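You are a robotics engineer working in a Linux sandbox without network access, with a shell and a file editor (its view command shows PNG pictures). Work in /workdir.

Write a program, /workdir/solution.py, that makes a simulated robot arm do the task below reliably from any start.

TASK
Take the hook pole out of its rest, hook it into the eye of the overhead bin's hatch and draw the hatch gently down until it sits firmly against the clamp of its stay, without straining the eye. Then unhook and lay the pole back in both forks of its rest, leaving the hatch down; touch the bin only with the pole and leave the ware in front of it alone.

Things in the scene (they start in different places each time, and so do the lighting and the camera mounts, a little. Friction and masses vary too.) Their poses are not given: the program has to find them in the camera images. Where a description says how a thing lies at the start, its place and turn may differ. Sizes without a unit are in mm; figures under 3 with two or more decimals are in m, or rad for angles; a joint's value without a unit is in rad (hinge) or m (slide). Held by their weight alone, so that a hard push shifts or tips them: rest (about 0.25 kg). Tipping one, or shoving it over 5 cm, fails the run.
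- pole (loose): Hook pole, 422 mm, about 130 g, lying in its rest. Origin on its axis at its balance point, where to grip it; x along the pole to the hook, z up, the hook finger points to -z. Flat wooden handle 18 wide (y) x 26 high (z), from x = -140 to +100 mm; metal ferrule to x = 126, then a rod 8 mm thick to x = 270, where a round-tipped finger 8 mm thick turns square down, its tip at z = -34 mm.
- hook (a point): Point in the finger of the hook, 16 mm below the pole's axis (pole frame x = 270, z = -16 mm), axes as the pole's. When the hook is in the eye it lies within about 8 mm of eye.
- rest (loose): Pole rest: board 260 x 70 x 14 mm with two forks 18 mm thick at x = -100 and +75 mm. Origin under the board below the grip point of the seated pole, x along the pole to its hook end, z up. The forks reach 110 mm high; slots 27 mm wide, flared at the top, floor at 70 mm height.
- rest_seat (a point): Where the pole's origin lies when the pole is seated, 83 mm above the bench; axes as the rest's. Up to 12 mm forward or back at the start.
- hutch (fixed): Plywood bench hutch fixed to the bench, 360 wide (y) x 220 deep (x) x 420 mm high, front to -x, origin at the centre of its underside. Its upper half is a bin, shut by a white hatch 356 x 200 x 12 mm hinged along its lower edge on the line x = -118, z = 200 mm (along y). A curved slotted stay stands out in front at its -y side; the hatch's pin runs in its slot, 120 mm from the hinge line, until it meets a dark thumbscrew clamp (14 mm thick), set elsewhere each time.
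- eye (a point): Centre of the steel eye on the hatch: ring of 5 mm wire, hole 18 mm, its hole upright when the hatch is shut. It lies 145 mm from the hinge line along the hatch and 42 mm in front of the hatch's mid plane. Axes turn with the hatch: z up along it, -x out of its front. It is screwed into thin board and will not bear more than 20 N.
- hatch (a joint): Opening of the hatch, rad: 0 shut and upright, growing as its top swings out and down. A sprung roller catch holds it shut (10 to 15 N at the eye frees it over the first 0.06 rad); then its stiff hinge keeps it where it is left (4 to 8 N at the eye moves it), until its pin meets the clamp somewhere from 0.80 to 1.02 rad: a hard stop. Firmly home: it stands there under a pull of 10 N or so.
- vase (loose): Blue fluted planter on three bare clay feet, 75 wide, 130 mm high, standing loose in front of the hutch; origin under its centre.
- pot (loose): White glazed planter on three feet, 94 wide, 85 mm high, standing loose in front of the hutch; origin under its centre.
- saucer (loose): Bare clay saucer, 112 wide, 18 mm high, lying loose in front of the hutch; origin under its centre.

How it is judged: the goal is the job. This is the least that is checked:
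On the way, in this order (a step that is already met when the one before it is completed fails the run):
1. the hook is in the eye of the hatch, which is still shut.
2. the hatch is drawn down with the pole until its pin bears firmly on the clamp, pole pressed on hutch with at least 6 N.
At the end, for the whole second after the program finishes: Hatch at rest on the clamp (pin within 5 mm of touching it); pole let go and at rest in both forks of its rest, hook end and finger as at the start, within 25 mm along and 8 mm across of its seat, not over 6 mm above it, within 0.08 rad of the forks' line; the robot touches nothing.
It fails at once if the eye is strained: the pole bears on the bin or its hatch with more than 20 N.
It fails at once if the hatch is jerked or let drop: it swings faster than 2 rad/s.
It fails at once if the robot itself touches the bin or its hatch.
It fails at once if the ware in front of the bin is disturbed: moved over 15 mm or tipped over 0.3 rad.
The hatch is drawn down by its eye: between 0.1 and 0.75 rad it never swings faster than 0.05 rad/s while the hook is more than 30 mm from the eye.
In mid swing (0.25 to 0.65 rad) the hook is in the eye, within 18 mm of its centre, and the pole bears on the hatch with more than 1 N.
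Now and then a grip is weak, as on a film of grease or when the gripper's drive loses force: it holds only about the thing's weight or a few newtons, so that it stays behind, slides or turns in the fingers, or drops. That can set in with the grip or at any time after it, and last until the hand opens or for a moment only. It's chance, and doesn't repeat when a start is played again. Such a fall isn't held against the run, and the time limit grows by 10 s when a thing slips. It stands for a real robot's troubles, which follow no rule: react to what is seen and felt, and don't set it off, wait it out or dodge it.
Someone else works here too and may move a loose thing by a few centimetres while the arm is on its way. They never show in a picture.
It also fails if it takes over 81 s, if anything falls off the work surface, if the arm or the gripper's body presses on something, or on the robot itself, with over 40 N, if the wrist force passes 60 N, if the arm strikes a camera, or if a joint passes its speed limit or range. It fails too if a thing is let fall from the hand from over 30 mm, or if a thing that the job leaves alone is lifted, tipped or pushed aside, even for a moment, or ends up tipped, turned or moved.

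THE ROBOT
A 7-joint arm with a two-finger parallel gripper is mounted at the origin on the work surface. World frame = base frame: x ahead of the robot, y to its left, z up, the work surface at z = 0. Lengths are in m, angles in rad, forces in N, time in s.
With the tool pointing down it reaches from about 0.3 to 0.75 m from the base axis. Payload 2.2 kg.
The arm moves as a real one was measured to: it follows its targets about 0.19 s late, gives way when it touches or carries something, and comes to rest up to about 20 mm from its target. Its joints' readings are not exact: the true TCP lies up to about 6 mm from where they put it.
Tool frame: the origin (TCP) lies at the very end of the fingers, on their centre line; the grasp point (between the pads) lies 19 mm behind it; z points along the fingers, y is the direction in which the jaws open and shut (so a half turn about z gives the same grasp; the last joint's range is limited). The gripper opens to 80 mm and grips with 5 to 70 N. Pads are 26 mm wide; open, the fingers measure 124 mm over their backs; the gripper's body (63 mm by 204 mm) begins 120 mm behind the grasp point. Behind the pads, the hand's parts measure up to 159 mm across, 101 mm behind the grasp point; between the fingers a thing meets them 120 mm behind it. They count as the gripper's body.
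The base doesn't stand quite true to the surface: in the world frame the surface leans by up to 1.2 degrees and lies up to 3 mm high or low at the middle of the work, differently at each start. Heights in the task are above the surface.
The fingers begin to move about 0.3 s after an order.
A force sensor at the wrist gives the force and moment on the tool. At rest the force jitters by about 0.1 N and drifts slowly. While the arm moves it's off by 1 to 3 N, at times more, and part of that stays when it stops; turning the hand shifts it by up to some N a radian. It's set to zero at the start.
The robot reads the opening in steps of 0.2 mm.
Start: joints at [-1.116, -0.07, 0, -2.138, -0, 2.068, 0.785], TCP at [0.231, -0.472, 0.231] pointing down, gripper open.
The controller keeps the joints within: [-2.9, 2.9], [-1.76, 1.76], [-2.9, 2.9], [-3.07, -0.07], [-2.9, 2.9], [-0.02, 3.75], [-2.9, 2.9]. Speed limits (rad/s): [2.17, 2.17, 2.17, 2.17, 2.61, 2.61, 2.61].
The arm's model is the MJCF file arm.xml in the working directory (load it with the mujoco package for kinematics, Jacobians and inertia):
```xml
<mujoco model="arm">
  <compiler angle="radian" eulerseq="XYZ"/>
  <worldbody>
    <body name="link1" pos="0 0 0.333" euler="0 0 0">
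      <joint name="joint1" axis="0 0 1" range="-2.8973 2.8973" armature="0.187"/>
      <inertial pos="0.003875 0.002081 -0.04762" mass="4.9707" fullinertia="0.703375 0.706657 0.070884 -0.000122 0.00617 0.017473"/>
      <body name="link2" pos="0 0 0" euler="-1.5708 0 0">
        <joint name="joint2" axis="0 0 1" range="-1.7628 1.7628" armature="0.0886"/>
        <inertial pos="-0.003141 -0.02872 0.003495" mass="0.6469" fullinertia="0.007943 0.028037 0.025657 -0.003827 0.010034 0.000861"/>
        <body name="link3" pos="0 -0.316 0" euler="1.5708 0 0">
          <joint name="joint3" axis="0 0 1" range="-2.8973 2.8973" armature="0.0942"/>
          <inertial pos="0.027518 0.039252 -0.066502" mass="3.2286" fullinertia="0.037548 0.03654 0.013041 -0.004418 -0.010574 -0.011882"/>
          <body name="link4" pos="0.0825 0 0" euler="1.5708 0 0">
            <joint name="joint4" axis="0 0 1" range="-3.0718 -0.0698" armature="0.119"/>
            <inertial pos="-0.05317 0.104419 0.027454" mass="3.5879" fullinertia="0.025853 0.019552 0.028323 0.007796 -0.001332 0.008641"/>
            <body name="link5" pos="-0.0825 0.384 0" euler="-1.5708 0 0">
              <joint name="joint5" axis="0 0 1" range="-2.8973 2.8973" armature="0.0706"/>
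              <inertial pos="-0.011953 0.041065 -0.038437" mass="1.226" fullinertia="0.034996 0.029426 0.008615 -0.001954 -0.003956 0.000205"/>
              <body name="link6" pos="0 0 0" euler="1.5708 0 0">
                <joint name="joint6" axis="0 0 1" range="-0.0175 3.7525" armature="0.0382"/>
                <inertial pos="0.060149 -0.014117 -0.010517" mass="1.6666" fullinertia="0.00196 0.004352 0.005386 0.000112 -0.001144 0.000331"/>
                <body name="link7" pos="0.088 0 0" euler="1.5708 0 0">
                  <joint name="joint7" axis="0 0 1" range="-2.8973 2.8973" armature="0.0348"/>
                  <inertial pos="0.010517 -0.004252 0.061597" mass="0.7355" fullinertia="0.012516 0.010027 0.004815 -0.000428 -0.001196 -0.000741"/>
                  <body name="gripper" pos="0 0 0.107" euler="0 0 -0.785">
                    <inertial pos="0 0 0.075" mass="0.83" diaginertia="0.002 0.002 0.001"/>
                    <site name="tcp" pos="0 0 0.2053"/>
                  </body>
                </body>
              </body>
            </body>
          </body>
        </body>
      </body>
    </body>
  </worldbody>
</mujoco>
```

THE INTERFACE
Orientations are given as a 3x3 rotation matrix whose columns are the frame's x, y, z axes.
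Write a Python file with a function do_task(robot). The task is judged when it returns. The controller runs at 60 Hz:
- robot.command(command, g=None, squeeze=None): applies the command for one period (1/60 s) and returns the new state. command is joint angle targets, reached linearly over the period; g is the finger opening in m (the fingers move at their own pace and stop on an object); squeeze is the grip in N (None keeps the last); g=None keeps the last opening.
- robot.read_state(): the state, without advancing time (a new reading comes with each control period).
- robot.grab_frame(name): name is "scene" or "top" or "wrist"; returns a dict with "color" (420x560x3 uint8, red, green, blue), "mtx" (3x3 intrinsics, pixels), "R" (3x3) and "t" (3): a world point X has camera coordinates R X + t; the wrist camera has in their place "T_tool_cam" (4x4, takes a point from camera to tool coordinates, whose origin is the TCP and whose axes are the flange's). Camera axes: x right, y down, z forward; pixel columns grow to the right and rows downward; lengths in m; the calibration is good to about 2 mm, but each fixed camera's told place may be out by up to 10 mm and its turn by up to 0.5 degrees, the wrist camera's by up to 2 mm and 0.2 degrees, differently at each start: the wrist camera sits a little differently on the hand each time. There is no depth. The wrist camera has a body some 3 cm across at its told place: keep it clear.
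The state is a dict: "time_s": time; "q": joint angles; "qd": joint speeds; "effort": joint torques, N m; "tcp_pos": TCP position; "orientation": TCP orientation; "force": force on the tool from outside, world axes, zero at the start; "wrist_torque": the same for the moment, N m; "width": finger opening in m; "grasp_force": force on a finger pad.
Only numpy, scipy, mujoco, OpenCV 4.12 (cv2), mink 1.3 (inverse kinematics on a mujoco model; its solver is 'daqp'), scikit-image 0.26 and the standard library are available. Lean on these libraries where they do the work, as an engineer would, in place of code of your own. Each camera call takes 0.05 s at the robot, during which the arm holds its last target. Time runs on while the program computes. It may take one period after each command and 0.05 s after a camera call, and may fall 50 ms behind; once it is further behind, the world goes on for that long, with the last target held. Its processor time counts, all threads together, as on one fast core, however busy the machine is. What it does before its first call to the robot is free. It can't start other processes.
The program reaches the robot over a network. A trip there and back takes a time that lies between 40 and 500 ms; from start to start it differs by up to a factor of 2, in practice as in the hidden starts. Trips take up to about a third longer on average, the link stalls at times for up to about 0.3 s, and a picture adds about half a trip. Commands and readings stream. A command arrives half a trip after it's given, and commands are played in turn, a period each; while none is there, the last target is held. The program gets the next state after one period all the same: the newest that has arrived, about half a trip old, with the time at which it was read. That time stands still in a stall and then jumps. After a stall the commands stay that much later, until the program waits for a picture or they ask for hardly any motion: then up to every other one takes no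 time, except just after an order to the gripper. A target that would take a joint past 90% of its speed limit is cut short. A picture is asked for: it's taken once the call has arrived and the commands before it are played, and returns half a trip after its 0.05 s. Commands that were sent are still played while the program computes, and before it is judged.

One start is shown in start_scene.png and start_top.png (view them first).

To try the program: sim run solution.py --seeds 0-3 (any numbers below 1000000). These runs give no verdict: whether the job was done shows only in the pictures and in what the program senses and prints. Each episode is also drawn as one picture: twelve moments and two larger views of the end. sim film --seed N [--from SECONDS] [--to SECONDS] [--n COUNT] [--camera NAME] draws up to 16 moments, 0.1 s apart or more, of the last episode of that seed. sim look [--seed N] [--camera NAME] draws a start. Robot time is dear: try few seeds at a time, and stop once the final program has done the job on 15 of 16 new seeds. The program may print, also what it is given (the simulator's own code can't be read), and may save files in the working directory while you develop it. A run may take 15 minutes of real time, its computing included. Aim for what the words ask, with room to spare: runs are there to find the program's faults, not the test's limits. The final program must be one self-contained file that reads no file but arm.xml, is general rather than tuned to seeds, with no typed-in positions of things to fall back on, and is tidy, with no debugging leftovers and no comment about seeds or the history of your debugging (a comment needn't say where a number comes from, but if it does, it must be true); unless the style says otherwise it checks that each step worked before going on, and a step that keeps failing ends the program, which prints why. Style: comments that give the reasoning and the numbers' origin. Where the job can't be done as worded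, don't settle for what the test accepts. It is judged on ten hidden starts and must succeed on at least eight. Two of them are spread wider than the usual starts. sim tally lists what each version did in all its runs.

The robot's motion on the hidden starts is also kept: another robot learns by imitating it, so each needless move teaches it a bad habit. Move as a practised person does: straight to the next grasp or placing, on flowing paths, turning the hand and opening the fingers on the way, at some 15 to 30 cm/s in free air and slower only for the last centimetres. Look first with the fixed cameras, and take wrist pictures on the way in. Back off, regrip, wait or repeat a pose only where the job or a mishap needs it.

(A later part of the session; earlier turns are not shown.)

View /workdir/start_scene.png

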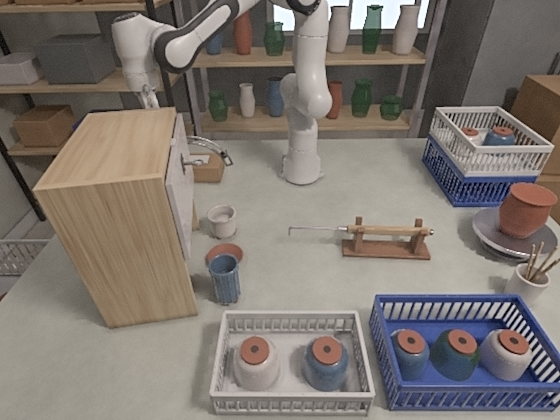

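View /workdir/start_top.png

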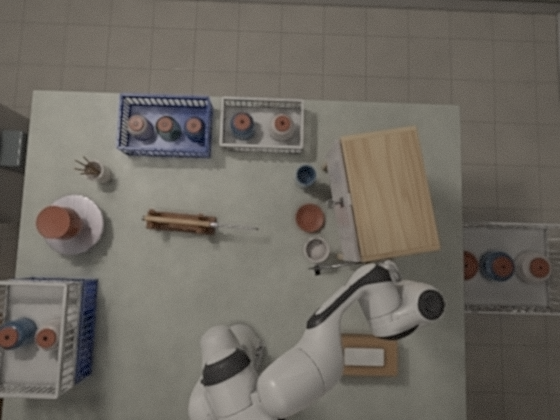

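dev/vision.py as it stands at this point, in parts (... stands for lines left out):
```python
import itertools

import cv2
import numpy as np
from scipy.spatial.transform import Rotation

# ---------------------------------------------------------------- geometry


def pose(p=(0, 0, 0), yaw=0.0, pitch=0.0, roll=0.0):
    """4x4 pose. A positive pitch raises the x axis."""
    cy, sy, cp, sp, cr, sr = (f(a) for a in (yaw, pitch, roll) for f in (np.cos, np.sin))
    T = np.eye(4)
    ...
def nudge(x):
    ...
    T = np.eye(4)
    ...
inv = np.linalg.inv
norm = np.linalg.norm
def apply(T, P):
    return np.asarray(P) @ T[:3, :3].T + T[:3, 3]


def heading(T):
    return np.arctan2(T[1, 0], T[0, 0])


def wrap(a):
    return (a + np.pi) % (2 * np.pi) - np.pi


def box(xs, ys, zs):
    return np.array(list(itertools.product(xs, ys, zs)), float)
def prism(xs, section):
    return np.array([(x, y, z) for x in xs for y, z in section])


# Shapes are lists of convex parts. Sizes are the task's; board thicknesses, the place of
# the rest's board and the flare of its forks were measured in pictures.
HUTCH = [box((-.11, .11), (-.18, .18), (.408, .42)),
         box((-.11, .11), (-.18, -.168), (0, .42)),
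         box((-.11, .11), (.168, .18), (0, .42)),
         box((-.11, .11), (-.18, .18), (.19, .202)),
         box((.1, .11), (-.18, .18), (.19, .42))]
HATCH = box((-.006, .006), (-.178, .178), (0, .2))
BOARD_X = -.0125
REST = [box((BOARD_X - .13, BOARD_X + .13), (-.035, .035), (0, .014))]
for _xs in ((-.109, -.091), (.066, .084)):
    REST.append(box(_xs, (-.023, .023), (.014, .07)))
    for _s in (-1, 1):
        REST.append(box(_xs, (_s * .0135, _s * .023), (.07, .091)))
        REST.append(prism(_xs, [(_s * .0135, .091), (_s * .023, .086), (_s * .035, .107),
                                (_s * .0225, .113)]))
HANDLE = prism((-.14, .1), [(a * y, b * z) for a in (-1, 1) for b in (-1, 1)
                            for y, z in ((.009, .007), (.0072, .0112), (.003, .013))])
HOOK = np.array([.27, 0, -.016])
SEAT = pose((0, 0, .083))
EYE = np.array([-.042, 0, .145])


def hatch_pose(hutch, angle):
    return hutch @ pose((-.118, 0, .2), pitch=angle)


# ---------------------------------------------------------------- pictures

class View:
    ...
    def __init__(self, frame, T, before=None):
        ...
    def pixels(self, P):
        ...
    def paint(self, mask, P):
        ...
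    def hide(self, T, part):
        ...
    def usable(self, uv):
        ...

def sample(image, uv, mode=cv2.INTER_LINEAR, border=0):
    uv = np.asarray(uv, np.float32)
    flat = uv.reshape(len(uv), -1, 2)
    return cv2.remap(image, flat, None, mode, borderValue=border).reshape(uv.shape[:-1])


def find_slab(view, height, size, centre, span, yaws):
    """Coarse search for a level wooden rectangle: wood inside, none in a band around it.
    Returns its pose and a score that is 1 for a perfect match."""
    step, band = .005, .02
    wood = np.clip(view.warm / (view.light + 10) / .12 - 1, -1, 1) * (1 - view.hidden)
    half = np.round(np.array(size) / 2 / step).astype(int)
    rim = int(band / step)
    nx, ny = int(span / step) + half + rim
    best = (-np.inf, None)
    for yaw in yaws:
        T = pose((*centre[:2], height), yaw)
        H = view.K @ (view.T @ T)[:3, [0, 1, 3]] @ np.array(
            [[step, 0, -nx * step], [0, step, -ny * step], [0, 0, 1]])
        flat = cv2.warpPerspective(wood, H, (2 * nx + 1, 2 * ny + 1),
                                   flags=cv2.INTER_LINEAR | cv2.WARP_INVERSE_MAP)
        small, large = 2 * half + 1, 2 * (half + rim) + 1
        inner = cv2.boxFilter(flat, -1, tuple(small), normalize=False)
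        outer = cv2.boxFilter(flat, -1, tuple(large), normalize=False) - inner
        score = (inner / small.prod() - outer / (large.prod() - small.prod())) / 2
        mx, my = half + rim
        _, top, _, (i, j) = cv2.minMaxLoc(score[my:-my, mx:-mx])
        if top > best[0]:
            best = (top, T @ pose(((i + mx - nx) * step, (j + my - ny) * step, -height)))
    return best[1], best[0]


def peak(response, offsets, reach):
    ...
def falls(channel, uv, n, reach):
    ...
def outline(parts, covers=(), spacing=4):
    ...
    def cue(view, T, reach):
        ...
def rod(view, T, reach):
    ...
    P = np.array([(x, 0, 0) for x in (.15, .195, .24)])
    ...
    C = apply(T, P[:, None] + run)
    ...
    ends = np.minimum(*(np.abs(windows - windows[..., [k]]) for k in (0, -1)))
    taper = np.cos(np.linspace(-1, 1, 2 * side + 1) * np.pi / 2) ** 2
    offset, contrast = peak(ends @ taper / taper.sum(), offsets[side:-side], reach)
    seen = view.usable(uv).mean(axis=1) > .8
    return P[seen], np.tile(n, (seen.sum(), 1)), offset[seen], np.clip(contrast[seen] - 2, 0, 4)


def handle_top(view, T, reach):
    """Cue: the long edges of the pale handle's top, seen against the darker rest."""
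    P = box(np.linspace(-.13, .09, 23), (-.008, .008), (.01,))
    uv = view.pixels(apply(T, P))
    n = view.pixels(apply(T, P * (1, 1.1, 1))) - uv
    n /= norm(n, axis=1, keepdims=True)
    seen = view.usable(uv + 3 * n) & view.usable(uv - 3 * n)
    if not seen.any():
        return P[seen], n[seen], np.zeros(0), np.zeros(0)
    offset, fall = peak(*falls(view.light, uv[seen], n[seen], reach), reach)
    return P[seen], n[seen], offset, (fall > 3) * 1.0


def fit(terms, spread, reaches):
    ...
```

```bash
cd /workdir; python - <<'E'
s=open('dev/vision.py').read()
s=s[s.index('# ---------------------------------------------------------------- geometry'):]
a=s.index('def find_slab'); b=s.index('def peak')
s=s[:a]+'''def find_slab(view, plane, size, span, turns, band=.02):
    """Coarse search for a wooden rectangle in the xy plane of a pose, up to span from its
    origin: wood inside, none in a band around it. Returns its pose and a score up to 1."""
    step = band / 4
    wood = np.clip(view.warm / (view.light + 10) / .12 - 1, -1, 1) * (1 - view.hidden)
    half = np.round(np.array(size) / 2 / step).astype(int)
    mx, my = half + 4
    nx, ny = int(span / step) + half + 4
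    small, large = 2 * half + 1, 2 * half + 9
    best = (None, -np.inf)
    for turn in turns:
        T = plane @ pose(yaw=turn)
        H = view.K @ (view.T @ T)[:3, [0, 1, 3]] @ np.array(
            [[step, 0, -nx * step], [0, step, -ny * step], [0, 0, 1]])
        flat = cv2.warpPerspective(wood, H, (2 * nx + 1, 2 * ny + 1),
                                   flags=cv2.INTER_LINEAR | cv2.WARP_INVERSE_MAP)
        inner = cv2.boxFilter(flat, -1, tuple(small), normalize=False)
        outer = cv2.boxFilter(flat, -1, tuple(large), normalize=False) - inner
        score = (inner / small.prod() - outer / (large.prod() - small.prod())) / 2
        _, top, _, (i, j) = cv2.minMaxLoc(score[my:-my, mx:-mx])
        if top > best[1]:
            best = (T @ pose(((i + mx - nx) * step, (j + my - ny) * step, 0)), top)
    return best


'''+s[b:]
a=s.index('def rod('); b=s.index('def handle_top')
s=s[:a]+'''def steel(centres, run):
    """Cue: stretches of 8 mm steel rod. It may be lighter or darker than its background, or
    both, so what is sought is the band of its width that differs most from both its sides."""
    P = np.array(centres, float)
    run = np.linspace(-1, 1, 12)[:, None] * run

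    def cue(view, T, reach):
        C = apply(T, P[:, None] + run)
        uv = view.pixels(C)
        d = uv[-1, -1] - uv[0, 0]
        n = np.array([d[1], -d[0]]) / np.hypot(*d)
        side = int(round(.008 * view.K[0, 0] / max(C[0, 0, 2], .1))) + 4
        offsets = np.arange(-2 * reach - side, 2 * reach + side + 1) / 2
        profile = np.median(sample(view.fresh, uv[:, :, None] + offsets[:, None] * n), axis=1)
        windows = np.lib.stride_tricks.sliding_window_view(profile, 2 * side + 1, axis=1)
        differs = np.minimum(*(np.abs(windows - windows[..., [k]]) for k in (0, -1)))
        taper = np.cos(np.linspace(-1, 1, 2 * side + 1) * np.pi / 2) ** 2
        offset, contrast = peak(differs @ taper / taper.sum(), offsets[side:-side], reach)
        seen = view.usable(uv).mean(axis=1) > .8
        return (P[seen], np.tile(n, (seen.sum(), 1)), offset[seen],
                np.clip(contrast[seen] - 2, 0, 4))
    return cue


rod = steel([(x, 0, 0) for x in (.15, .195, .24)], (.022, 0, 0))
finger = steel([(.27, 0, -.02)], (0, 0, .01))


def handle_ends(view, T, reach):
    """Cue: where the wood meets the ferrule and the end cap, on the side facing the camera."""
    facing = inv(T)[:3, 3] * (0, 1, 1)
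    P = np.array([(-.14, 0, 0), (.1, 0, 0)]) + .009 * facing / norm(facing)
    uv = view.pixels(apply(T, P))
    n = np.array([uv[0] - uv[1], uv[1] - uv[0]]) / norm(uv[1] - uv[0])
    offset, fall = peak(*falls(view.warm, uv, n, reach), reach)
    seen = view.usable(uv + 3 * n) & view.usable(uv - 3 * n)
    return P[seen], n[seen], offset[seen], (fall[seen] > 4) * 4.0


'''+s[b:]
s=s.replace('''HOOK = np.array([.27, 0, -.016])''','''HOOK = pose((.27, 0, -.016))''')
s=s.replace('''def hatch_pose(''','''def fingers(width):
    """The two fingers in the tool frame, with a margin."""
    section = ((-.004, .004), (.006, .004), (.045, -.045), (.055, -.11), (-.004, -.11))
    return [prism((-.017, .017), [(s * (width / 2 + y), z) for y, z in section]) for s in (-1, 1)]


def hatch_pose(''')
s=s.replace('''def wrap(a):''','''def coordinates(T):
    """The arguments of pose() that give T, as one vector."""
    return np.r_[T[:3, 3], heading(T), np.arcsin(T[2, 0]), np.arctan2(T[2, 1], T[2, 2])]


def wrap(a):''')
open('dev/p1.py','w').write(s)
E
cat > dev/p0.py <<'E'
"""Draws an overhead bin's hatch down with a hook pole, then lays the pole back in its rest.

The hutch and the rest are found by fitting their outlines in both fixed cameras, which also
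corrects the cameras' told places. The wrist camera guides the grasp and the laying down.
The hook is aimed by fitting the held pole in the same fixed cameras that placed the eye,
so their errors and the arm's cancel. The pull is governed by the wrist force.
"""
import itertools
from collections import deque

import cv2
import mink
import mujoco
import numpy as np
from scipy.ndimage import uniform_filter1d

cv2.setNumThreads(1)
DT = 1 / 60


class Failed(Exception):
    """A step keeps failing; the program ends."""


class WeakGrip(Exception):
    """The pole is in the fingers but they do not hold it firmly."""


class Dropped(Exception):
    """The fingers have closed on nothing."""


E
cat > dev/p2.py <<'E'


# ---------------------------------------------------------------- the arm

# The arm's response, fitted to logged joint torques and angles: a spring and damper on each
# joint and another at the flange, dry friction, and a hand heavier than the controller knows.
JOINT_SPRING = np.diag([40., 30, 50, 25, 35, 25, 10])
JOINT_DAMPER = np.diag([4., 6, 5, 5, 3, 2, 1])
FLANGE_SPRING = np.diag([400.] * 3 + [15.] * 3)
FLANGE_DAMPER = np.diag([37.] * 3 + [2.] * 3)
FRICTION = np.array([.75, .95, .62, .72, .9, .67, .36])
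HAND_EXCESS, POLE_WEIGHT = 3.0, 1.3
DELAY = 11          # periods from a command to the reading that shows it
SQUEEZE = 70


def timed_path(points, speed, slow_start=0.0, slow_end=0.0, creep=.04):
    """One row of pose coordinates a period along a polyline with rounded corners.
    Points are (coordinates, corner radius); the first and last stretches can be slow."""
    lever = np.array([1, 1, 1, .25, .25, .25])      # a turn counts as travel 25 cm out
    X = np.array([x for x, _ in points]) * lever
    legs = norm(np.diff(X, axis=0), axis=1) + 1e-9
    line, u = [X[:1]], np.linspace(0, 1, 30)[:, None]
    for k in range(1, len(X) - 1):
        before, after = (min(points[k][1] / legs[j], .9 if j in (0, len(legs) - 1) and
                             len(legs) == 2 else .5) for j in (k - 1, k))
        a, b = X[k] + before * (X[k - 1] - X[k]), X[k] + after * (X[k + 1] - X[k])
        line.append((1 - u) ** 2 * a + 2 * u * (1 - u) * X[k] + u ** 2 * b)
    line = np.vstack(line + [X[-1:]])
    along = np.r_[0, np.cumsum(norm(np.diff(line, axis=0), axis=1) + 1e-9)]
    s = np.linspace(0, along[-1], 200)
    X = np.array([np.interp(s, along, column) for column in line.T]).T
    accel = .7
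    bend = norm(np.gradient(np.gradient(X, s, axis=0), s, axis=0), axis=1)
    cap = np.minimum(speed ** 2, accel / (bend + 1e-6))
    cap[(s < slow_start) | (s > s[-1] - slow_end)] = creep ** 2
    cap[[0, -1]] = 0
    v = np.sqrt(np.min(cap + 2 * accel * np.abs(s[:, None] - s), axis=1))
    t = np.r_[0, np.cumsum(2 * np.diff(s) / (v[1:] + v[:-1]))]
    ticks = np.arange(-4, t[-1] / DT + 6) * DT
    s = uniform_filter1d(np.interp(ticks, t, s), 9, mode="nearest")
    return np.array([np.interp(s, along, column) for column in line.T]).T / lever


class Arm:
    """Tracks tool poses to about a millimetre although the arm is soft and sticky, by adding
    to each target the deflection that the needed joint torques take."""

    def __init__(self, robot):
        self.robot = robot
        self.model = mujoco.MjModel.from_xml_path("arm.xml")
        self.ik = mink.Configuration(self.model)
        self.reach = mink.FrameTask("tcp", "site", 1.0, .3)
        # The spare freedom is spent on keeping joint 3 still, and so the elbow upright.
        self.posture = mink.PostureTask(self.model, cost=1e-4 + 1e-2 * np.eye(7)[2])
        self.limits = [mink.ConfigurationLimit(self.model)]
        self.state = robot.read_state()
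        self.posture.set_target(self.state["q"])
        self.opening = None
        self.holding = False
        self.trim = np.zeros(7)
        self.slide = np.zeros(7)
        self.free_air = []
        self.bias, self.zero = np.zeros(3), np.zeros(3)
        self.recent = deque([(self.state["force"], self.state["orientation"])], maxlen=12)
        self.restart()

    def restart(self):
        """Plans on from where the arm really is."""
        self.ik.update(self.state["q"])
        self.plan = deque([self.ik.q.copy()] * 26, maxlen=26)
        self.target = self.tool

    @property
    def tool(self):
        T = np.eye(4)
        T[:3, :3], T[:3, 3] = self.state["orientation"], self.state["tcp_pos"]
        return T

    @property
    def time(self):
        return self.state["time_s"]

    def force(self, count=4):
        """Outside force, averaged over the last readings."""
        return np.mean([f - R @ self.bias for f, R in list(self.recent)[-count:]],
                       axis=0) - self.zero

    def tare(self):
        self.zero = self.zero + self.force(12)

    def learn_bias(self):
        """The force reading holds an offset that turns with the hand. It is fitted to the
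        readings taken in free air so far."""
        F = np.array([f for f, _ in self.free_air]).ravel()
        A = np.vstack([np.c_[R, np.eye(3)] for _, R in self.free_air])
        self.bias = np.linalg.solve(A.T @ A + 2 * np.diag([1, 1, 1, 0, 0, 0]), A.T @ F)[:3]

    def picture(self, name):
        frame = self.robot.grab_frame(name)
        self.state = self.robot.read_state()
        return frame

    def jacobian(self, point):
        J = np.zeros((6, 7))
        mujoco.mj_jac(self.model, self.ik.data, J[:3], J[3:], point, self.model.nbody - 1)
        return J

    def step(self, target, push=None, learn=False):
        """One period towards a tool pose. push = (force, point) marks contact: that force is
        exerted there, and position errors are no longer trimmed away."""
        self.target = target
        self.reach.set_target(mink.SE3.from_matrix(target))
        for _ in range(2):
            self.ik.integrate_inplace(mink.solve_ik(
                self.ik, [self.reach, self.posture], 1.0, "daqp", 1e-6, limits=self.limits), 1.0)
        self.plan.append(self.ik.q.copy())
        plan = np.array(self.plan)
        q, speed = plan[-1], (plan[-1] - plan[-2]) / DT
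        accel = (plan[-1] - 2 * plan[-3] + plan[-5]) / (2 * DT) ** 2
        # The link's delay varies, so the reading is compared with the nearest recent target.
        errors = plan[:-6] - self.state["q"]
        errors = errors[:-1, None] + np.linspace(0, 1, 6)[:, None] * np.diff(errors, axis=0)[:, None]
        errors = errors.reshape(-1, 7)
        error = errors[np.argmin(norm(errors, axis=1))]

        data = self.ik.data
        J = self.jacobian(data.xpos[-1])
        spring = JOINT_SPRING + J.T @ FLANGE_SPRING @ J
        damper = JOINT_DAMPER + J.T @ FLANGE_DAMPER @ J
        inertial = np.zeros(7)
        mujoco.mj_crb(self.model, data)
        mujoco.mj_mulM(self.model, data, inertial, np.clip(accel, -4, 4))
        # Friction is offset in the way each joint has to go, a little short so it can't hunt.
        self.slide += .3 * (np.clip((speed + 2 * error) / .006, -1, 1) - self.slide)
        torque = (damper @ speed + inertial + .85 * FRICTION * self.slide
                  + J[2] * HAND_EXCESS
                  + self.jacobian(target[:3, 3])[2] * POLE_WEIGHT * self.holding)
        if push is None:
            self.trim = np.clip(self.trim + 1.5 * DT * np.clip(error, -.01, .01), -.03, .03)
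        else:
            torque += self.jacobian(push[1])[:3].T @ push[0]
        command = q + self.trim + np.linalg.solve(spring, torque)
        self.state = self.robot.command(command, self.opening, SQUEEZE)
        self.recent.append((self.state["force"], self.state["orientation"]))
        if learn:
            self.free_air.append(self.recent[-1])

    def hold(self, seconds, until=lambda: False, **options):
        for _ in range(round(seconds / DT)):
            if until():
                return True
            self.step(self.target, **options)
        return False

    def path(self, frame, stations, speed=.28, **pace):
        """Coordinates of a frame fixed to the tool, from its present target through stations:
        poses, or (pose, corner radius)."""
        points = [(coordinates(self.target @ frame), 0)]
        for station in stations:
            T, radius = station if isinstance(station, tuple) else (station, 0)
            x = coordinates(T)
            # Headings are counted within half a turn of -y, the middle of joint 7's travel.
            points.append((x, radius))
        for x, _ in points:
            x[3] = wrap(x[3] + 2.0) - 2.0
        return timed_path(points, speed, **pace)

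    def move(self, frame, stations, stop=lambda: False, push=None, learn=False, **pace):
        """Moves a frame fixed to the tool. Returns False if stop() cut the move short."""
        back = inv(frame)
        rows = self.path(frame, stations, **pace)
        for k, x in enumerate(rows):
            if stop():
                # Brake along the path over 0.2 s rather than dead.
                for u in k - 1 + np.cumsum(np.linspace(1, 0, 12)):
                    x = [np.interp(u, np.arange(len(rows)), column) for column in rows.T]
                    self.step(pose(x[:3], *x[3:]) @ back, push)
                return False
            self.step(pose(x[:3], *x[3:]) @ back, push, learn)
        return True

    def miss(self, frame):
        """How far a frame fixed to the tool is from its target, in its own axes."""
        return (inv(self.target @ frame) @ self.tool @ frame)[:3, 3]
E
cat > dev/p3.py <<'E'


# ---------------------------------------------------------------- the job

# The pole in the tool frame as it is taken: its hook away from the wrist camera, which keeps
# joint 7 in mid range, and its axis 24 mm behind the finger tips, all of it on the pads.
GRASP = pose((0, 0, -.024), np.pi, 0, np.pi)
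OPEN = .06
# The pads can't take much moment about their axis, so the pole pulls along its length and is
# raised towards the way the eye travels: 0.28 rad below level at first, atan(42 / 145).
FIRST_PITCH = .28
EYE_RADIUS = norm(EYE)
WIRE_RADIUS, WIRE_TO_FINGER = .0115, .0065      # from the ring's centre; axis to axis in contact
CATCH_FORCE = 17.0                              # between the catch's 15 N and the eye's 20 N
PULL_SPRING = 58.0                              # N at the hook for a target 1 rad of swing ahead
NO_FORCE = (np.zeros(3), np.zeros(3))


def up(T, height):
    return pose((0, 0, height)) @ T


def told(frame):
    T = np.eye(4)
    T[:3, :3], T[:3, 3] = frame["R"], frame["t"]
    return T


def rest_terms(view, rest, pole, spacing):
    """Fit terms for the rest with the pole in it; rest(x), pole(x) are in the camera's frame."""
    return [(view, outline(REST, [apply(SEAT, HANDLE)], spacing), rest),
            (view, handle_ends, pole), (view, rod, pole)]


class Job:
    def __init__(self, robot):
        self.arm = Arm(robot)
        self.grip = GRASP           # the pole in the tool frame
        self.offset = np.eye(4)     # from the fixed cameras' world to the arm's, near the hutch
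        self.offset_known = False
        self.angle = 0.0            # the hatch's opening
        self.hooked = self.down = False

    def say(self, text):
        print(f"{self.arm.time:5.1f} s  {text}")

    # ------------------------------------------------------------ seeing

    def survey(self):
        """Finds the hutch and the rest, the bench's lean and the fixed cameras' true places."""
        frames = [self.arm.picture(name) for name in ("scene", "top")]
        self.first = views = [View(frame, told(frame)) for frame in frames]
        top = views[1]
        middle = np.array([.55, 0, 0])      # of the arm's reach; the search covers all of it
        turns = np.arange(0, np.pi, .1)
        hutch, _ = find_slab(top, up(pose(middle), .42), (.22, .36), .65, turns, .03)
        hutch = up(hutch, -.42)
        top.hide(hutch, box((-.14, .14), (-.21, .21), (0, .42)))
        rest, _ = find_slab(top, up(pose(middle), .03), (.26, .07), .5, turns)
        top.hidden[:] = 0
        # A rectangle has two ways round: the hatch faces the rest, and the hook the hutch.
        way = hutch[:3, 3] - rest[:3, 3]
        hutch, rest = (T if T[:3, 0] @ way > 0 else T @ pose(yaw=np.pi) for T in (hutch, rest))
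        rest = rest @ pose((-BOARD_X, 0, -.03))

        def on_bench(x, T, own):
            return (pose(middle + (0, 0, x[0]), 0, x[1], x[2]) @ pose(-middle) @ T
                    @ pose((own[0], own[1], 0), own[2]))

        def camera(x, k):
            return nudge(x[10 + 6 * k:16 + 6 * k]) @ views[k].T

        terms = []
        for k, view in enumerate(views):
            def seen_rest(x, k=k):
                return camera(x, k) @ on_bench(x, rest, x[6:9])
            terms.append((view, outline(HUTCH, [apply(hatch_pose(np.eye(4), 0), HATCH)]),
                          lambda x, k=k: camera(x, k) @ on_bench(x, hutch, x[3:6])))
            terms += rest_terms(view, seen_rest,
                                lambda x, r=seen_rest: r(x) @ SEAT @ pose((x[9], 0, 0)), 2)
        spread = [.002, .01, .01] + [.03, .03, .1] * 2 + [.01] + ([.005] * 3 + [.004] * 3) * 2
        x, found = fit(terms, spread, (12, 7, 4, 2, 2))
        if min(found[0], found[1], found[4], found[5]) < .3:
            return False
        self.seen_hutch = self.hutch = on_bench(x, hutch, x[3:6])
        self.rest = on_bench(x, rest, x[6:9])
        self.pole = self.rest @ SEAT @ pose((x[9], 0, 0))
        views[0].T, views[1].T = camera(x, 0), camera(x, 1)
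        return True

    def wrist_view(self):
        frame = self.arm.picture("wrist")
        view = View(frame, inv(self.arm.tool @ frame["T_tool_cam"]))
        for part in fingers(self.arm.state["width"]):
            view.hide(self.arm.tool, part)
        return view

    def look_at_rest(self, close=False):
        """Places the rest, and the pole if it lies there, from a wrist picture. The search is
        wide, because someone may have moved it. From close by the handle's ends are hidden."""
        view = self.wrist_view()
        holding = self.arm.holding
        if holding:
            view.hide(self.arm.tool @ self.grip, box((-.15, .11), (-.011, .011), (-.014, .014)))
        board = pose((BOARD_X, 0, .014))
        coarse, _ = find_slab(view, self.rest @ board, (.26, .07), .08, np.arange(-.4, .41, .08))
        lying = inv(self.rest) @ self.pole
        level = [.0005, .002, .002] if holding or close else [.005, .006, .006]
        spread = [.02, .02, level[0], .06, *level[1:], .0005 if close else .012, .003, .015]
        best = (-1,)
        for start, reaches in ((self.rest, (12, 6, 3, 2)), (coarse @ inv(board), (20, 10, 5, 3, 2))):
            def rest(x, start=start):
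                return start @ pose(x[:3], *x[3:6])

            def pole(x, rest=rest):
                return rest(x) @ pose((lying[0, 3] + x[6], x[7], 0), x[8]) @ SEAT

            if holding:
                terms = [(view, outline(REST, (), 5), lambda x: view.T @ rest(x))]
            else:
                terms = rest_terms(view, lambda x: view.T @ rest(x), lambda x: view.T @ pole(x), 5)
                terms.append((view, handle_top, lambda x: view.T @ pole(x)))
            x, found = fit(terms, spread, reaches)
            if found[0] > best[0]:
                best = (found[0], rest(x), pole(x), found)
            if found[0] > .8:
                break
        self.say(f"rest {np.round(best[3],2)} moved {np.round((inv(self.rest)@best[1])[:3,3]*1000,1)} {wrap(heading(best[1])-heading(self.rest)):.3f} pole {np.round((inv(best[1])@best[2])[:3,3]*1000,1)}")  #DBG
        if best[0] < .5:
            return False
        self.rest, self.pole = best[1:3]
        return holding or best[3][3] > .4

    def look_at_pole(self):
        """Fits the held pole in both fixed cameras. What differs from the arm's own account
        is shared between slip in the fingers and the offset between cameras and arm."""
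        views = []
        for name, first in zip(("scene", "top"), self.first):
            view = View(self.arm.picture(name), first.T, first)
            tool = inv(self.offset) @ self.arm.tool
            for part in fingers(.018):
                view.hide(tool, part)
            views.append((view, tool))
        # The fingers let the pole slip only in the plane of the pads.
        scene, tool = views[0]
        side = pose(roll=np.pi / 2)
        middle = pose((-.02, 0, 0))
        coarse, _ = find_slab(scene, tool @ self.grip @ middle @ side, (.24, .03), .12,
                              np.arange(-.8, .81, .05), .012)
        loose = [.001] * 3 + [.002] * 2 if self.offset_known else [.005] * 3 + [.006] * 2
        best = (-1,)
        for start, slip in ((self.grip, .003), (inv(tool) @ coarse @ inv(middle @ side), .02)):
            def grip(x, start=start):
                return start @ pose((x[0], 0, x[1]), 0, x[2])

            def error(x):
                return pose(tool[:3, 3] + x[3:6], x[6]) @ nudge([0, 0, 0, *(x[7] * tool[:3, 1])]) \
                    @ pose(-tool[:3, 3])

            terms = [(view, cue, lambda x, view=view, T=T: view.T @ error(x) @ T @ grip(x))
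                     for view, T in views for cue in (outline([HANDLE], (), 2), handle_ends, rod)]
            terms.append((scene, finger, terms[0][2]))
            x, found = fit(terms, [slip, slip, .05] + loose, (8, 4, 2, 2))
            score = found[0] * min(1, found[1] + .25)
            if score > best[0]:
                best = (score, grip(x), error(x), found, x)
            if score > .8:
                break
        self.say(f"pole {np.round(best[3],2)} x {np.round(best[4]*1000,1)} grip {np.round(coordinates(inv(GRASP)@best[1])*1000,1)}")  #DBG
        if best[0] < .3:
            return False
        self.grip = best[1]
        self.offset = self.offset @ inv(best[2])
        self.offset_known = True
        self.hutch = self.offset @ self.seen_hutch
        return True

    # ------------------------------------------------------------ planning

    def way_out(self, goal):
        """The shortest way from the start to a goal that keeps the hand clear of the hutch
        and its stay, as stations for Arm.move."""
        hand = np.vstack([box((-.015, .015), (-.045, .045), (0, -.04, -.08)),
                          box((-.032, .032), (-.08, 0, .08), (-.12,)),
                          box((-.032, .032), (-.102, 0, .102), (-.139, -.17, -.205)),
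                          box((.1,), (-.035, .0), (-.17, -.2))])
        hand = apply(inv(GRASP), hand)
        blocks = np.array([[(-.13, -.18, 0), (.11, .18, .42)], [(-.26, -.225, .2), (-.05, -.17, .34)]])
        to_hutch = inv(self.hutch)
        a, b = coordinates(self.arm.target @ GRASP), coordinates(goal)
        a[3], b[3] = wrap(np.array([a[3], b[3]]) + 2.0) - 2.0
        ahead = (b - a)[:3] / norm((b - a)[:3])
        u = np.linspace(0, 1, 16)[1:, None]
        best = (np.inf,)
        for rise, aside, on in itertools.product((0, .07, .14, .21, .28), (0, .05, .1), (.03, .1, .2)):
            via = a + (b - a) * .25
            via[:3] = a[:3] + on * ahead - aside * self.hutch[:3, 1] + (0, 0, rise)
            leave = via + .9 * (b - via)
            curve = np.vstack([a + .1 * (via - a), (1 - u * u) ** 2 * (a + .1 * (via - a))
                               + 2 * u * u * (1 - u * u) * via + u ** 4 * leave])
            P = np.array([apply(to_hutch @ pose(x[:3], *x[3:]), hand) for x in curve])[:, :, None]
            gap = norm(np.maximum(np.maximum(blocks[:, 0] - P, P - blocks[:, 1]), 0), axis=3)
            short = np.maximum(.04 - gap.min(axis=(1, 2)), 0)
            cost = (norm(np.diff(curve[:, :3], axis=0), axis=1).sum() + norm((b - leave)[:3])
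                    + norm(curve[0, :3] - a[:3]) + 5 * short.sum() + 20 * short.max()
                    + 5 * max(0, .3 - norm(curve[:, :2], axis=1).min()))
            if cost < best[0]:
                best = (cost, via, short.max())
        self.say(f"way {np.round(best[1][:3]-a[:3],2)} gap {.04-best[2]:.3f}")  #DBG
        return [(pose(best[1][:3], *best[1][3:]), 1.0), goal]

    def plan_pull(self):
        """Chooses the pole's heading and last pitch. Square to the hatch and steep is best for
        the eye, but the handle then ends low, so it must clear the rest and the clutter."""
        top = self.first[1]
        sharp = cv2.morphologyEx(top.light, cv2.MORPH_GRADIENT, np.ones((3, 3)))
        clutter = ((sharp > 22) | (top.warm < -15)).astype(np.uint8)
        own = np.zeros_like(clutter)
        top.paint(own, apply(top.T @ self.first_rest, box((-.2, .34), (-.07, .07), (0, .11))))
        room = cv2.distanceTransform(1 - clutter * (1 - own), cv2.DIST_L2, 3)
        handle = np.array([(x, 0, -.013) for x in np.linspace(-.15, 0, 7)])
        best = (np.inf,)
        for turn, pitch in itertools.product(np.arange(-.4, .41, .05), (.5, .45, .4, .35, .3)):
            self.heading, self.last_pitch = heading(self.hutch) + turn, pitch
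            P = apply(self.in_eye(1.05, 1) @ inv(HOOK), handle)
            R = apply(inv(self.rest), P)
            gap = min(norm(np.maximum(np.maximum(low - R, R - high), 0), axis=1).min()
                      for low, high in (((-.143, -.035, 0), (.118, .035, .014)),
                                        ((-.11, -.035, 0), (.085, .035, .113))))
            C = apply(top.T, P)
            aside = sample(room, top.pixels(C)) * C[:, 2] / top.K[0, 0]
            # The clutter's height is not seen; it is taken to be that of the forks.
            gap = min(gap, np.hypot(aside, np.maximum(R[:, 2] - .11, 0)).min())
            cost = 2 * turn ** 2 + 1.5 * (.5 - pitch) + 25 * max(0, .045 - gap)
            if cost < best[0]:
                best = (cost, self.heading, pitch, gap)
        _, self.heading, self.last_pitch, _ = best
        self.say(f"pull turn {wrap(self.heading-heading(self.hutch)):.2f} pitch {self.last_pitch} gap {best[3]:.3f}")  #DBG

    def pitch(self, angle):
        return FIRST_PITCH + (self.last_pitch - FIRST_PITCH) * angle

    def in_eye(self, angle, drawn=0):
        """The hook's pose in the eye at an opening: centred, or drawn against the wire."""
        pitch = self.pitch(angle)
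        # The outer wire is kept 10.5 mm under the pole's axis, 4 mm short of the crook.
        play = WIRE_RADIUS * np.cos(angle - pitch) - WIRE_TO_FINGER
        sink = .0055 + WIRE_RADIUS * np.sin(angle - pitch)
        eye = apply(hatch_pose(self.hutch, angle), EYE)
        return pose(eye, self.heading, pitch) @ pose((-drawn * play, 0, -sink))

    def angle_held(self):
        """The hatch's opening as told by where the hook, drawn against the wire, now is."""
        hook = self.arm.tool @ self.grip @ HOOK
        angle = self.angle
        for _ in range(3):
            ahead = (self.in_eye(angle, 1)[:3, 3] - hook[:3, 3]) @ hook[:3, 0]
            angle = np.clip(angle + ahead / (EYE_RADIUS * self.lever(angle)), -.2, 1.25)
        return angle

    def lever(self, angle):
        """The share of a pull along the pole that swings the hatch."""
        return (np.cos(angle + FIRST_PITCH - self.pitch(angle))
                * np.cos(self.heading - heading(self.hutch)))

    # ------------------------------------------------------------ acting

    def slack(self):
        return self.arm.state["grasp_force"] < SQUEEZE / 2 or self.arm.state["width"] < .008

    def take_pole(self):
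        arm = self.arm
        arm.opening = OPEN
        arm.move(GRASP, self.way_out(up(self.pole, .14)), learn=True, speed=.4)
        arm.learn_bias()
        for _ in range(4):
            arm.hold(.1)
            if self.look_at_rest():
                arm.tare()
                if arm.move(GRASP, [(up(self.pole, .07), .04), self.pole], slow_end=.008, creep=.06,
                            stop=lambda: arm.force()[2] > 6):
                    arm.hold(.1)
                    if self.look_at_rest(close=True):
                        off = coordinates(inv(self.pole) @ arm.tool @ GRASP)
                        self.say(f"grasp off {np.round(off*1000,1)}")  #DBG
                        if abs(off[0]) > .008 or abs(off[1]) > .004 or abs(off[3]) > .03:
                            arm.move(GRASP, [self.pole], speed=.1)
                        break
                arm.move(GRASP, [up(arm.target @ GRASP, .07)])
            arm.move(GRASP, [up(self.pole, .16)])
        else:
            raise Failed("the pole is not seen in its rest, or can't be reached")
        arm.opening = 0.0
        arm.hold(.4)
        arm.hold(1.0, until=lambda: not self.slack(), push=NO_FORCE)
        x = coordinates(inv(GRASP) @ inv(arm.tool) @ self.pole)
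        self.grip = GRASP @ pose((x[0], 0, x[2]), 0, x[4])
        arm.holding = True

    def hook_in(self):
        arm = self.arm
        self.plan_pull()
        centred = self.in_eye(self.angle)
        hover = centred @ pose((-.008, 0, .048))
        here = arm.target @ self.grip @ HOOK
        arm.free_air = []
        arm.move(self.grip @ HOOK, [(up(here, .13), .07), (pose(-.09 * centred[:3, 0] * (1, 1, 0)) @ hover, .1), hover],
                 learn=True, slow_start=.005, creep=.08)
        for _ in range(4):
            arm.hold(.15)
            if not self.look_at_pole():
                continue
            hook = self.grip @ HOOK
            centred = self.in_eye(self.angle)
            arm.move(hook, [centred @ pose((0, 0, .032))], speed=.08)
            arm.hold(1.5, until=lambda: norm(arm.miss(hook)[:2]) < .001)
            self.say(f"aimed {np.round(arm.miss(hook)*1000,1)}")  #DBG
            arm.tare()
            arm.move(hook, [centred], speed=.04, stop=lambda: norm(arm.force()) > 3)
            arm.hold(.2, push=NO_FORCE)
            self.say(f"in {np.round((inv(centred)@arm.tool@hook)[:3,3]*1000,1)} F {np.round(arm.force(),1)}")  #DBG
            if (inv(centred) @ arm.tool @ hook)[2, 3] < .008:
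                self.hooked = True
                return
            arm.move(hook, [centred @ pose((0, 0, .04))], speed=.1)
        raise Failed("the hook does not go into the eye")

    def draw_down(self):
        """The swing's pace falls as the pull nears its allowance, so the force creeps up to
        the catch's release and, at the end, to a firm pull on the clamp. Whatever the hatch
        lags behind the plan is turned into pull, so the hook stays on the eye's arc."""
        arm = self.arm
        back = inv(self.grip @ HOOK)
        planned = self.angle = self.angle_held()
        plans = deque([planned] * DELAY, maxlen=DELAY)
        past = deque(maxlen=24)
        pull = rate = 0.0
        hinge = []
        for k in range(int(15 / DT)):
            self.angle = self.angle_held()
            felt = norm(arm.force())
            past.append((self.angle, felt))
            if .25 < self.angle < .7:
                hinge.append(felt * self.lever(self.angle))
            allowed = CATCH_FORCE
            if self.angle > .15:
                stiff = np.median(hinge) if hinge else 6.0
                allowed = np.clip(stiff / self.lever(self.angle) + 5, 13, 15.5)
            if k % 12 == 0: self.say(f"  ang {self.angle:.3f} plan {planned:.3f} pull {pull:.1f} F {np.round(arm.force() @ (arm.tool@self.grip)[:3,:3],1)} allowed {allowed:.1f} miss {np.round((inv(self.in_eye(self.angle,1))@arm.tool@self.grip@HOOK)[:3,3]*1000,1)} gf {arm.state['grasp_force']:.0f}")  #DBG2
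            angles, forces = np.array(past).T
            if (len(past) == past.maxlen and self.angle > .7 and np.ptp(angles) < .012
                    and forces.min() > allowed - 2.5):
                self.down = True
                break
            if self.angle > 1.15 or self.slack():
                break
            rate += .2 * (np.clip((allowed - felt) / (.55 * PULL_SPRING), -.2, .28) - rate)
            lag = plans[0] - self.angle
            planned += (rate - 2.5 * lag) * DT
            pull = np.clip(pull + 2.5 * lag * PULL_SPRING * DT, 0, CATCH_FORCE + 2)
            plans.append(planned)
            hook = self.in_eye(planned, 1)
            arm.step(hook @ back, push=(-pull * hook[:3, 0], hook[:3, 3]))
        self.say(f"end of pull: down {self.down} angle {self.angle:.3f} force {felt:.1f} hinge {np.median(hinge) if hinge else 0:.1f}")  #DBG
        # Let the pull go, and centre the finger in the ring.
        for u in np.linspace(0, 1, 24):
            hook = self.in_eye(planned + u * (self.angle - planned), 1 - u * u)
            arm.step(hook @ back, push=(-pull * (1 - u) * hook[:3, 0], hook[:3, 3]))

    def unhook(self):
        arm = self.arm
        self.look_at_pole()
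        hook = self.grip @ HOOK
        centred = self.in_eye(self.angle)
        out = centred @ pose((0, 0, .042))
        away = pose(out[:3, 3] - .09 * pose(yaw=self.heading)[:3, 0], self.heading, .1)
        arm.move(hook, [(out, .012), (away, .1), up(self.rest @ SEAT, .09) @ HOOK], slow_start=.028, creep=.06)
        self.hooked = False

    def lay_back(self):
        arm = self.arm
        arm.hold(.1)
        self.look_at_rest()
        seat = self.rest @ SEAT
        arm.tare()
        arm.move(self.grip, [(up(seat, .055), .012), up(seat, -.003)], speed=.15, slow_end=.012,
                 stop=lambda: arm.force()[2] > 3)
        self.say(f"laid {np.round(coordinates(inv(seat)@arm.tool@self.grip)*1000,1)} F {np.round(arm.force(),1)}")  #DBG
        arm.opening, arm.holding = OPEN, False
        arm.hold(1.5, until=lambda: arm.state["width"] > .03, push=NO_FORCE)
        self.pole = seat
        arm.move(GRASP, [up(arm.target @ GRASP, .13)])
        arm.hold(.1)
        self.look_at_rest()

    def run(self):
        if not any(self.survey() for _ in range(3)):
            raise Failed("the hutch and the rest are not seen")
        self.first_rest = self.rest
        self.take_pole()
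        self.hook_in()
        self.draw_down()
        self.unhook()
        self.lay_back()


def do_task(robot):
    job = Job(robot)
    try:
        job.run()
    except Failed as reason:
        job.say(f"stopped: {reason}")
E
cat > dev/wrap.py <<'E'


_inner = do_task
class _Rec:
    def __init__(s, r): s.r=r; s.log=[]; s.pics=[]; s.job=None
    def read_state(s): return s.r.read_state()
    def command(s,c,g=None,sq=None):
        st=s.r.command(c,g,sq); a=s.job.arm
        s.log.append(dict(st,cmd=np.array(c),plan=a.plan[-1],target=a.target,F=a.force(1),trim=a.trim.copy(),angle=s.job.angle,grip=s.job.grip)); return st
    def grab_frame(s,n):
        f=s.r.grab_frame(n); s.pics.append(dict(f,name=n,s=s.r.read_state(),k=len(s.log))); return f
def do_task(robot):
    import pickle,time,traceback
    r=_Rec(robot); r.job=job=Job(r)
    try: job.run()
    except Failed as e: job.say(f"stopped: {e}")
    except Exception: print(traceback.format_exc())
    fn='/workdir/data/run_%d.pkl'%(time.time()*1000%1e9)
    pickle.dump((r.log,r.pics,{k:v for k,v in vars(job).items() if isinstance(v,(float,np.ndarray,bool))}),open(fn,'wb')); print(fn)
E
cat > dev/build.sh <<'E'
cd /workdir
cat dev/p0.py dev/p1.py dev/p2.py dev/p3.py > dev/full.py
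grep -v '#DBG2' dev/full.py | cat - dev/wrap.py > dev/dbg.py
grep -v '#DBG' dev/full.py > solution.py
E
sh dev/build.sh
cat > dev/mysim.py <<'E'
"""My own stand-in for the robot, built from the task text and the identified arm model."""
import sys,re,importlib.util,numpy as np,mujoco,cv2,pickle,time
from collections import deque
sys.path.insert(0,'/workdir/dev')
import full as S
from full import pose,inv,apply,box,norm
def T_of(p,m):
    T=np.eye(4);T[:3,:3]=m.reshape(3,3);T[:3,3]=p;return T
def bx(P,extra=''):
    lo,hi=P.min(0),P.max(0); return '<geom type="box" pos="%f %f %f" size="%f %f %f" %s/>'%(*(lo+hi)/2,*(hi-lo)/2,extra)
class Sim:
    def __init__(s,seed,wide=1.,fault=None,mover=None):
        r=s.r=np.random.default_rng(seed); U=r.uniform; s.fault=fault; s.mover=mover
        hy=-1.57+U(-.33,.33)*wide; eye=np.array([.54+U(-.05,.05)*wide,-.32+U(-.06,.06)*wide]); hp=eye+.16*np.array([np.cos(hy),np.sin(hy)])
        ry=-1.57+U(-.25,.25)*wide; rp=np.array([.51+U(-.04,.04)*wide,.28+U(-.07,.07)*wide]); sl=U(-.012,.012)
        s.stop=U(.8,1.02); s.catch=U(10,15); s.hf=U(4,8); s.mu=U(.6,1.); mu=U(.2,.5)
        x=open('/workdir/arm.xml').read()
        fr=S.FRICTION*U(.85,1.15,7)
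        for j in range(7): x=x.replace(f'name="joint{j+1}"',f'name="joint{j+1}" frictionloss="{fr[j]}" solreffriction="0.004 1" solimpfriction="0.999 0.9999 0.001"')
        f=''.join(f'<body name="f{i}" pos="0 0 0.2053"><joint name="f{i}" type="slide" axis="0 {sg} 0" range="0 0.04" armature="0.3" damping="100"/><geom name="pad{i}" type="box" pos="0 {sg*.005} -0.03" size="0.013 0.005 0.03" mass="0.01" priority="1" friction="{s.mu}" solref="0.005 1"/></body>' for i,sg in enumerate((1,-1)))
        x=x.replace('<site name="tcp"',f+'<geom name="hand" type="box" pos="0 0 0.033" size="0.032 0.102 0.033" mass="0"/><geom name="cam" type="sphere" pos="0.084 -0.016 0.02" size="0.02" mass="0"/><site name="ft"/><site name="tcp"')
        ring=''.join('<geom type="capsule" size="0.0025" fromto="%f %f .145 %f %f .145" friction="%f"/>'%(-.042+.0115*np.cos(a),.0115*np.sin(a),-.042+.0115*np.cos(a+np.pi/6),.0115*np.sin(a+np.pi/6),mu) for a in np.arange(12)*np.pi/6)
        rest=''.join(bx(p,'density="450"') if len(set(np.round(p[:,2],5)))==2 else '' for p in S.REST)
        for xx in (-.1,.075):
            for sg in (1,-1): rest+=f'<geom type="box" pos="{xx} {sg*.0235} .0995" size=".009 .006 .0115" euler="{-sg*.42} 0 0" density="450"/>'
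        pp=rp+sl*np.array([np.cos(ry),np.sin(ry)])
        w=f'''<geom name="table" type="plane" size="2 2 .1" friction=".5"/>
<body name="hutch" pos="{hp[0]} {hp[1]} 0" euler="0 0 {hy}">{''.join(bx(p) for p in S.HUTCH)}{bx(box((-.245,-.11),(-.21,-.183),(.24,.335)))}
<body name="hatch" pos="-.118 0 .2"><joint name="hatch" axis="0 -1 0" range="0 {s.stop}" frictionloss="{s.hf*.151}" solreffriction="0.004 1" solimpfriction="0.999 0.9999 0.001" solreflimit="0.004 1" armature="0.002" damping="0.02"/>{bx(S.HATCH,'mass=".4"')}{ring}<geom type="capsule" size=".003" fromto="0 0 .145 -.029 0 .145"/></body></body>
<body name="rest" pos="{rp[0]} {rp[1]} 0" euler="0 0 {ry}"><freejoint name="rest"/>{rest}</body>
<body name="pole" pos="{pp[0]} {pp[1]} .083" euler="0 0 {ry}"><freejoint name="pole"/><inertial pos="0 0 -.0005" mass=".13" diaginertia="2e-5 .0018 .0018"/>{bx(S.HANDLE)}<geom type="capsule" size=".008" fromto=".1 0 0 .118 0 0"/><geom type="capsule" size=".004" fromto=".12 0 0 .27 0 0"/><geom type="capsule" size=".004" fromto=".27 0 0 .27 0 -.03"/></body>'''
        x=x.replace('</worldbody>',w+'</worldbody><contact><exclude body1="hutch" body2="hatch"/><exclude body1="f0" body2="f1"/></contact><equality><joint joint1="f0" joint2="f1" solref="0.004 1"/></equality>').replace('<worldbody>','<option timestep="0.00166667" integrator="implicitfast" cone="elliptic" impratio="10" noslip_iterations="3"/><default><geom friction=".3" solref="0.006 1"/></default><worldbody>')
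        m=s.m=mujoco.MjModel.from_xml_string(x); d=s.d=mujoco.MjData(m)
        s.q0=np.array([-1.116,-.07,0,-2.138,0,2.068,.785]); d.qpos[:7]=s.q0; d.qpos[7:9]=.04; mujoco.mj_forward(m,d)
        s.am=mujoco.MjModel.from_xml_path('/workdir/arm.xml'); s.ad=mujoco.MjData(s.am)
        s.qoff=U(-.003,.003,7); s.tgt=s.q0+s.qoff; s.half=int(r.integers(2,4)); s.cq=deque([(s.tgt,None)]*(s.half+5)); s.gq=deque([.08]*14); s.g=.08
        s.extra=U(2.3,3.7); s.b=U(-6,6,3); s.R0=d.site('tcp').xmat.reshape(3,3).copy(); s.fn=np.zeros(3); s.pad=0
        c=pickle.load(open(f'/workdir/data/c{seed%12}.pkl','rb')); s.c=c
        s.camerr={n:S.nudge(np.r_[U(-1,1,3)*a,U(-1,1,3)*b]) for n,a,b in (('scene',.006,.005),('top',.006,.005),('wrist',.0012,.002))}
        s.bid=lambda n:m.body(n).id; s.F=np.zeros(3); s.sq=deque([s.read()]*(s.half+1),maxlen=s.half+1)
        s.peak=0; s.wmax=0; s.touch=0; s.ineye=9; s.firm=0; s.mid=0; s.knock=0; s.rest0=s.T('rest'); s.tip=0; s.weak=0; s.t_grip=None; s.trace=[]; s.fdone=False
    def T(s,n): b=s.d.body(n); return T_of(b.xpos,b.xmat)
    def read(s):
        d=s.d; q=d.qpos[:7]+s.qoff; s.ad.qpos[:]=q; mujoco.mj_kinematics(s.am,s.ad); t=s.ad.site('tcp'); R=t.xmat.reshape(3,3).copy()
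        s.fn=.9*s.fn+s.r.normal(0,.04+.45*min(1,norm(d.qvel[:7])),3)*.6
        return dict(time_s=d.time,q=q,qd=d.qvel[:7].copy(),tcp_pos=t.xpos.copy(),orientation=R,force=s.F+(R-s.R0)@s.b+s.fn+s.r.normal(0,.1,3),wrist_torque=np.zeros(3),effort=np.zeros(7),width=d.qpos[7]+d.qpos[8],grasp_force=s.pad)
    def period(s):
        m,d=s.m,s.d; new,g=s.cq.popleft() if s.cq else (s.tgt,None)
        if g is not None: s.g=g
        s.gq.append(s.g); g=s.gq.popleft(); J=np.zeros((6,m.nv)); sq=70; mu=s.mu
        if s.pad>30 and s.t_grip is None: s.t_grip=d.time
        if s.fault and s.t_grip and not s.fdone:
            kind,t0,dur,holds=s.fault; on=t0<=d.time-s.t_grip<t0+dur
            if on and g>.03: s.fdone=True
            elif on:
                if kind=='grease': mu=holds/140
                else: sq=holds/2/mu
        if s.mover and d.time>s.mover[0]:
            for n in ('rest','pole')[:1+(s.pad<1)]: d.joint(n).qpos[:2]+=s.mover[1]
            s.rest0[:2,3]+=s.mover[1]; s.mover=None
        for i in (0,1): m.geom(f'pad{i}').friction[0]=mu
        gid=s.bid('gripper'); hid=s.bid('hatch'); pid=s.bid('pole'); hj=m.joint('hatch').dofadr[0]
        for k in range(10):
            tg=s.tgt+(new-s.tgt)*(k+1)/10; mujoco.mj_step1(m,d); mujoco.mj_jacBody(m,d,J[:3],J[3:],gid); A=J[:,:7]
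            d.qfrc_applied[:7]=d.qfrc_bias[:7]+(S.JOINT_SPRING+A.T@S.FLANGE_SPRING@A)@(tg-d.qpos[:7]-s.qoff)-(S.JOINT_DAMPER+A.T@S.FLANGE_DAMPER@A)@d.qvel[:7]-A[2]*s.extra
            v=d.qvel[7:9].mean(); e=g/2-d.qpos[7:9].mean()
            d.qfrc_applied[7:9]=(-sq if s.pad>.3 or abs(v)<.01 and d.qpos[7]<.02 else -min(6,sq+3)) if g==0 else np.clip(e*3000,-6,6)
            th=d.joint('hatch').qpos[0]; d.qfrc_applied[hj]=d.qfrc_bias[hj]-((s.catch-s.hf)*.151*min(1,(.06-th)/.02) if th<.06 else 0)
            mujoco.mj_step2(m,d)
        s.tgt=new; f=np.zeros(6); F=np.zeros(3); pad=0; eye=0; kn=0
        for i,c in enumerate(d.contact):
            b={m.body(m.geom_bodyid[x]).name for x in c.geom}; mujoco.mj_contactForce(m,d,i,f); W=c.frame.reshape(3,3).T@f[:3]
            rob=[m.body(m.geom_bodyid[x]).name in('f0','f1','gripper') for x in c.geom]
            if any(rob):
                F+=W if rob[1] else -W
                if 'pole' in b: pad+=f[0]/2
                elif b&{'hutch','hatch'}: s.touch+=1
                else: kn+=f[0]
            elif 'pole' in b and b&{'hutch','hatch'}: eye+=norm(f[:3])
        s.F=F; s.pad=pad; s.knock=max(s.knock,kn); th=d.joint('hatch').qpos[0]
        dist=norm((s.T('pole')@S.HOOK)[:3,3]-apply(s.T('hatch'),S.EYE))
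        s.peak=max(s.peak,eye); s.wmax=max(s.wmax,abs(d.joint('hatch').qvel[0])); s.tip=max(s.tip,np.arccos(min(1,s.T('rest')[2,2])))
        if th<.01: s.ineye=min(s.ineye,dist)
        if .25<th<.65 and eye>1: s.mid=max(s.mid,dist)
        if th>s.stop-.005: s.firm=max(s.firm,eye)
        s.trace.append((d.time,th,eye,dist)); s.sq.append(s.read())
    def read_state(s): return s.sq[0]
    def command(s,c,g=None,sq=None):
        s.cq.append((np.array(c),g))
        if s.r.random()<.002 and len(s.cq)<12: s.cq.extend([(np.array(c),g)]*int(s.r.integers(3,12)))
        s.period()
        if len(s.cq)>s.half+5 and norm(s.cq[0][0]-s.cq[1][0])<3e-4 and s.r.random()<.5: s.cq.popleft()
        return s.sq[0]
    def grab_frame(s,n):
        last=s.cq[-1]
        for _ in range(len(s.cq)-5+2): s.period(); s.cq.extend([last]*(5-len(s.cq)))
        f=dict(s.c[n]); t=s.d.site('tcp'); tool=T_of(t.xpos,t.xmat)
        C=s.camerr[n]@(inv(tool@f['T_tool_cam']) if n=='wrist' else S.told(f)); f['color']=s.render(C,f['mtx'],tool)
        for _ in range(s.half+1): s.period(); s.cq.append(last)
        s.cq.extend([last]*(s.half+5-len(s.cq))); return f
    def render(s,C,K,tool):
        im=np.full((420,560,3),140,np.uint8); H=s.T('hutch');P=s.T('pole'); w=s.d.qpos[7]*2
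        cyl=lambda a,b,r:S.prism((a,b),[(r*np.cos(t),r*np.sin(t)) for t in np.arange(8)*np.pi/4])
        fg=[S.prism((-.013,.013),[(g*(w/2+y),z) for y,z in ((0,0),(.03,-.06),(.035,-.1),(0,-.1))]) for g in (-1,1)]
        hatch=[(s.T('hatch'),S.HATCH,(175,175,175))]; hut=[(H,p,(165,140,105)) for p in S.HUTCH]
        L=(hut+hatch if (inv(C@H))[0,3]<-.11 else hatch+hut)+[(s.T('rest'),p,(115,80,58)) for p in S.REST]+[(P,cyl(.12,.274,.004),(100,)*3),(P,box((.266,.274),(-.003,.003),(-.034,0)),(100,)*3),(P,cyl(.1,.126,.008),(110,)*3),(P,cyl(-.148,-.14,.008),(110,)*3),(P,S.HANDLE,(160,125,95))]+[(tool,p,(120,85,45)) for p in fg]+[(tool,box((-.03,.03),(-.1,.1),(-.2,-.14)),(120,)*3)]
        im=cv2.resize(im,None,fx=3,fy=3)
        for T,p,c in L:
            X=apply(C@T,p)
            if X[:,2].min()<.03: continue
            uv=((X[:,:2]/X[:,2:]*K[0,0]+K[:2,2])+.5)*3-.5
            cv2.fillConvexPoly(im,cv2.convexHull(np.int32(np.round(uv*8))),c,shift=3)
        im=cv2.GaussianBlur(cv2.resize(im,(560,420),interpolation=cv2.INTER_AREA),(0,0),.7)
        return np.clip(im+s.r.normal(0,2,im.shape),0,255).astype(np.uint8)
    def verdict(s):
        for _ in range(60): s.period()
        x=S.coordinates(inv(s.T('rest')@S.SEAT)@s.T('pole')); th=s.d.joint('hatch').qpos[0]; mv=norm((s.T('rest')-s.rest0)[:3,3])
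        ok=s.peak<20 and s.wmax<2 and not s.touch and s.ineye<.008 and s.firm>9 and s.mid<.018 and s.stop-th<.04 and abs(x[0])<.025 and abs(x[1])<.008 and x[2]<.006 and abs(x[3])<.08 and abs(x[5])<.3 and s.tip<.2 and s.d.time<(91 if s.fault else 81) and s.pad==0
        return f"{'OK ' if ok else 'BAD'} t {s.d.time:.1f} catch {s.catch:.1f} hinge {s.hf:.1f} stop {s.stop:.2f} end {th:.2f} peak {s.peak:.1f} firm {s.firm:.1f} w {s.wmax:.2f} touch {s.touch} knock {s.knock:.1f} eye {s.ineye*1e3:.1f} mid {s.mid*1e3:.1f} pole {np.round(x*1e3)} rest moved {mv*1e3:.0f} tip {s.tip:.2f}"
def one(a):
    import io,contextlib,traceback
    seed,kw=a; sim=Sim(seed,**kw); b=io.StringIO()
    with contextlib.redirect_stdout(b):
        try: S.do_task(sim)
        except Exception: print(traceback.format_exc())
    return f'{seed} {kw} '+sim.verdict(),b.getvalue()
if __name__=='__main__':
    from multiprocessing import Pool
    jobs=eval(sys.argv[1]); v=int(sys.argv[2]) if len(sys.argv)>2 else 0
    for a,b in Pool(4).imap(one,jobs):
        print(a)
        if v==2: print(b)
        elif v==1 or (v==0 and 'BAD' in a): print('\n'.join(l for l in b.split('\n') if ' ang ' not in l))
E
export OMP_NUM_THREADS=1; time python dev/mysim.py "[(0,{})]" 2
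```

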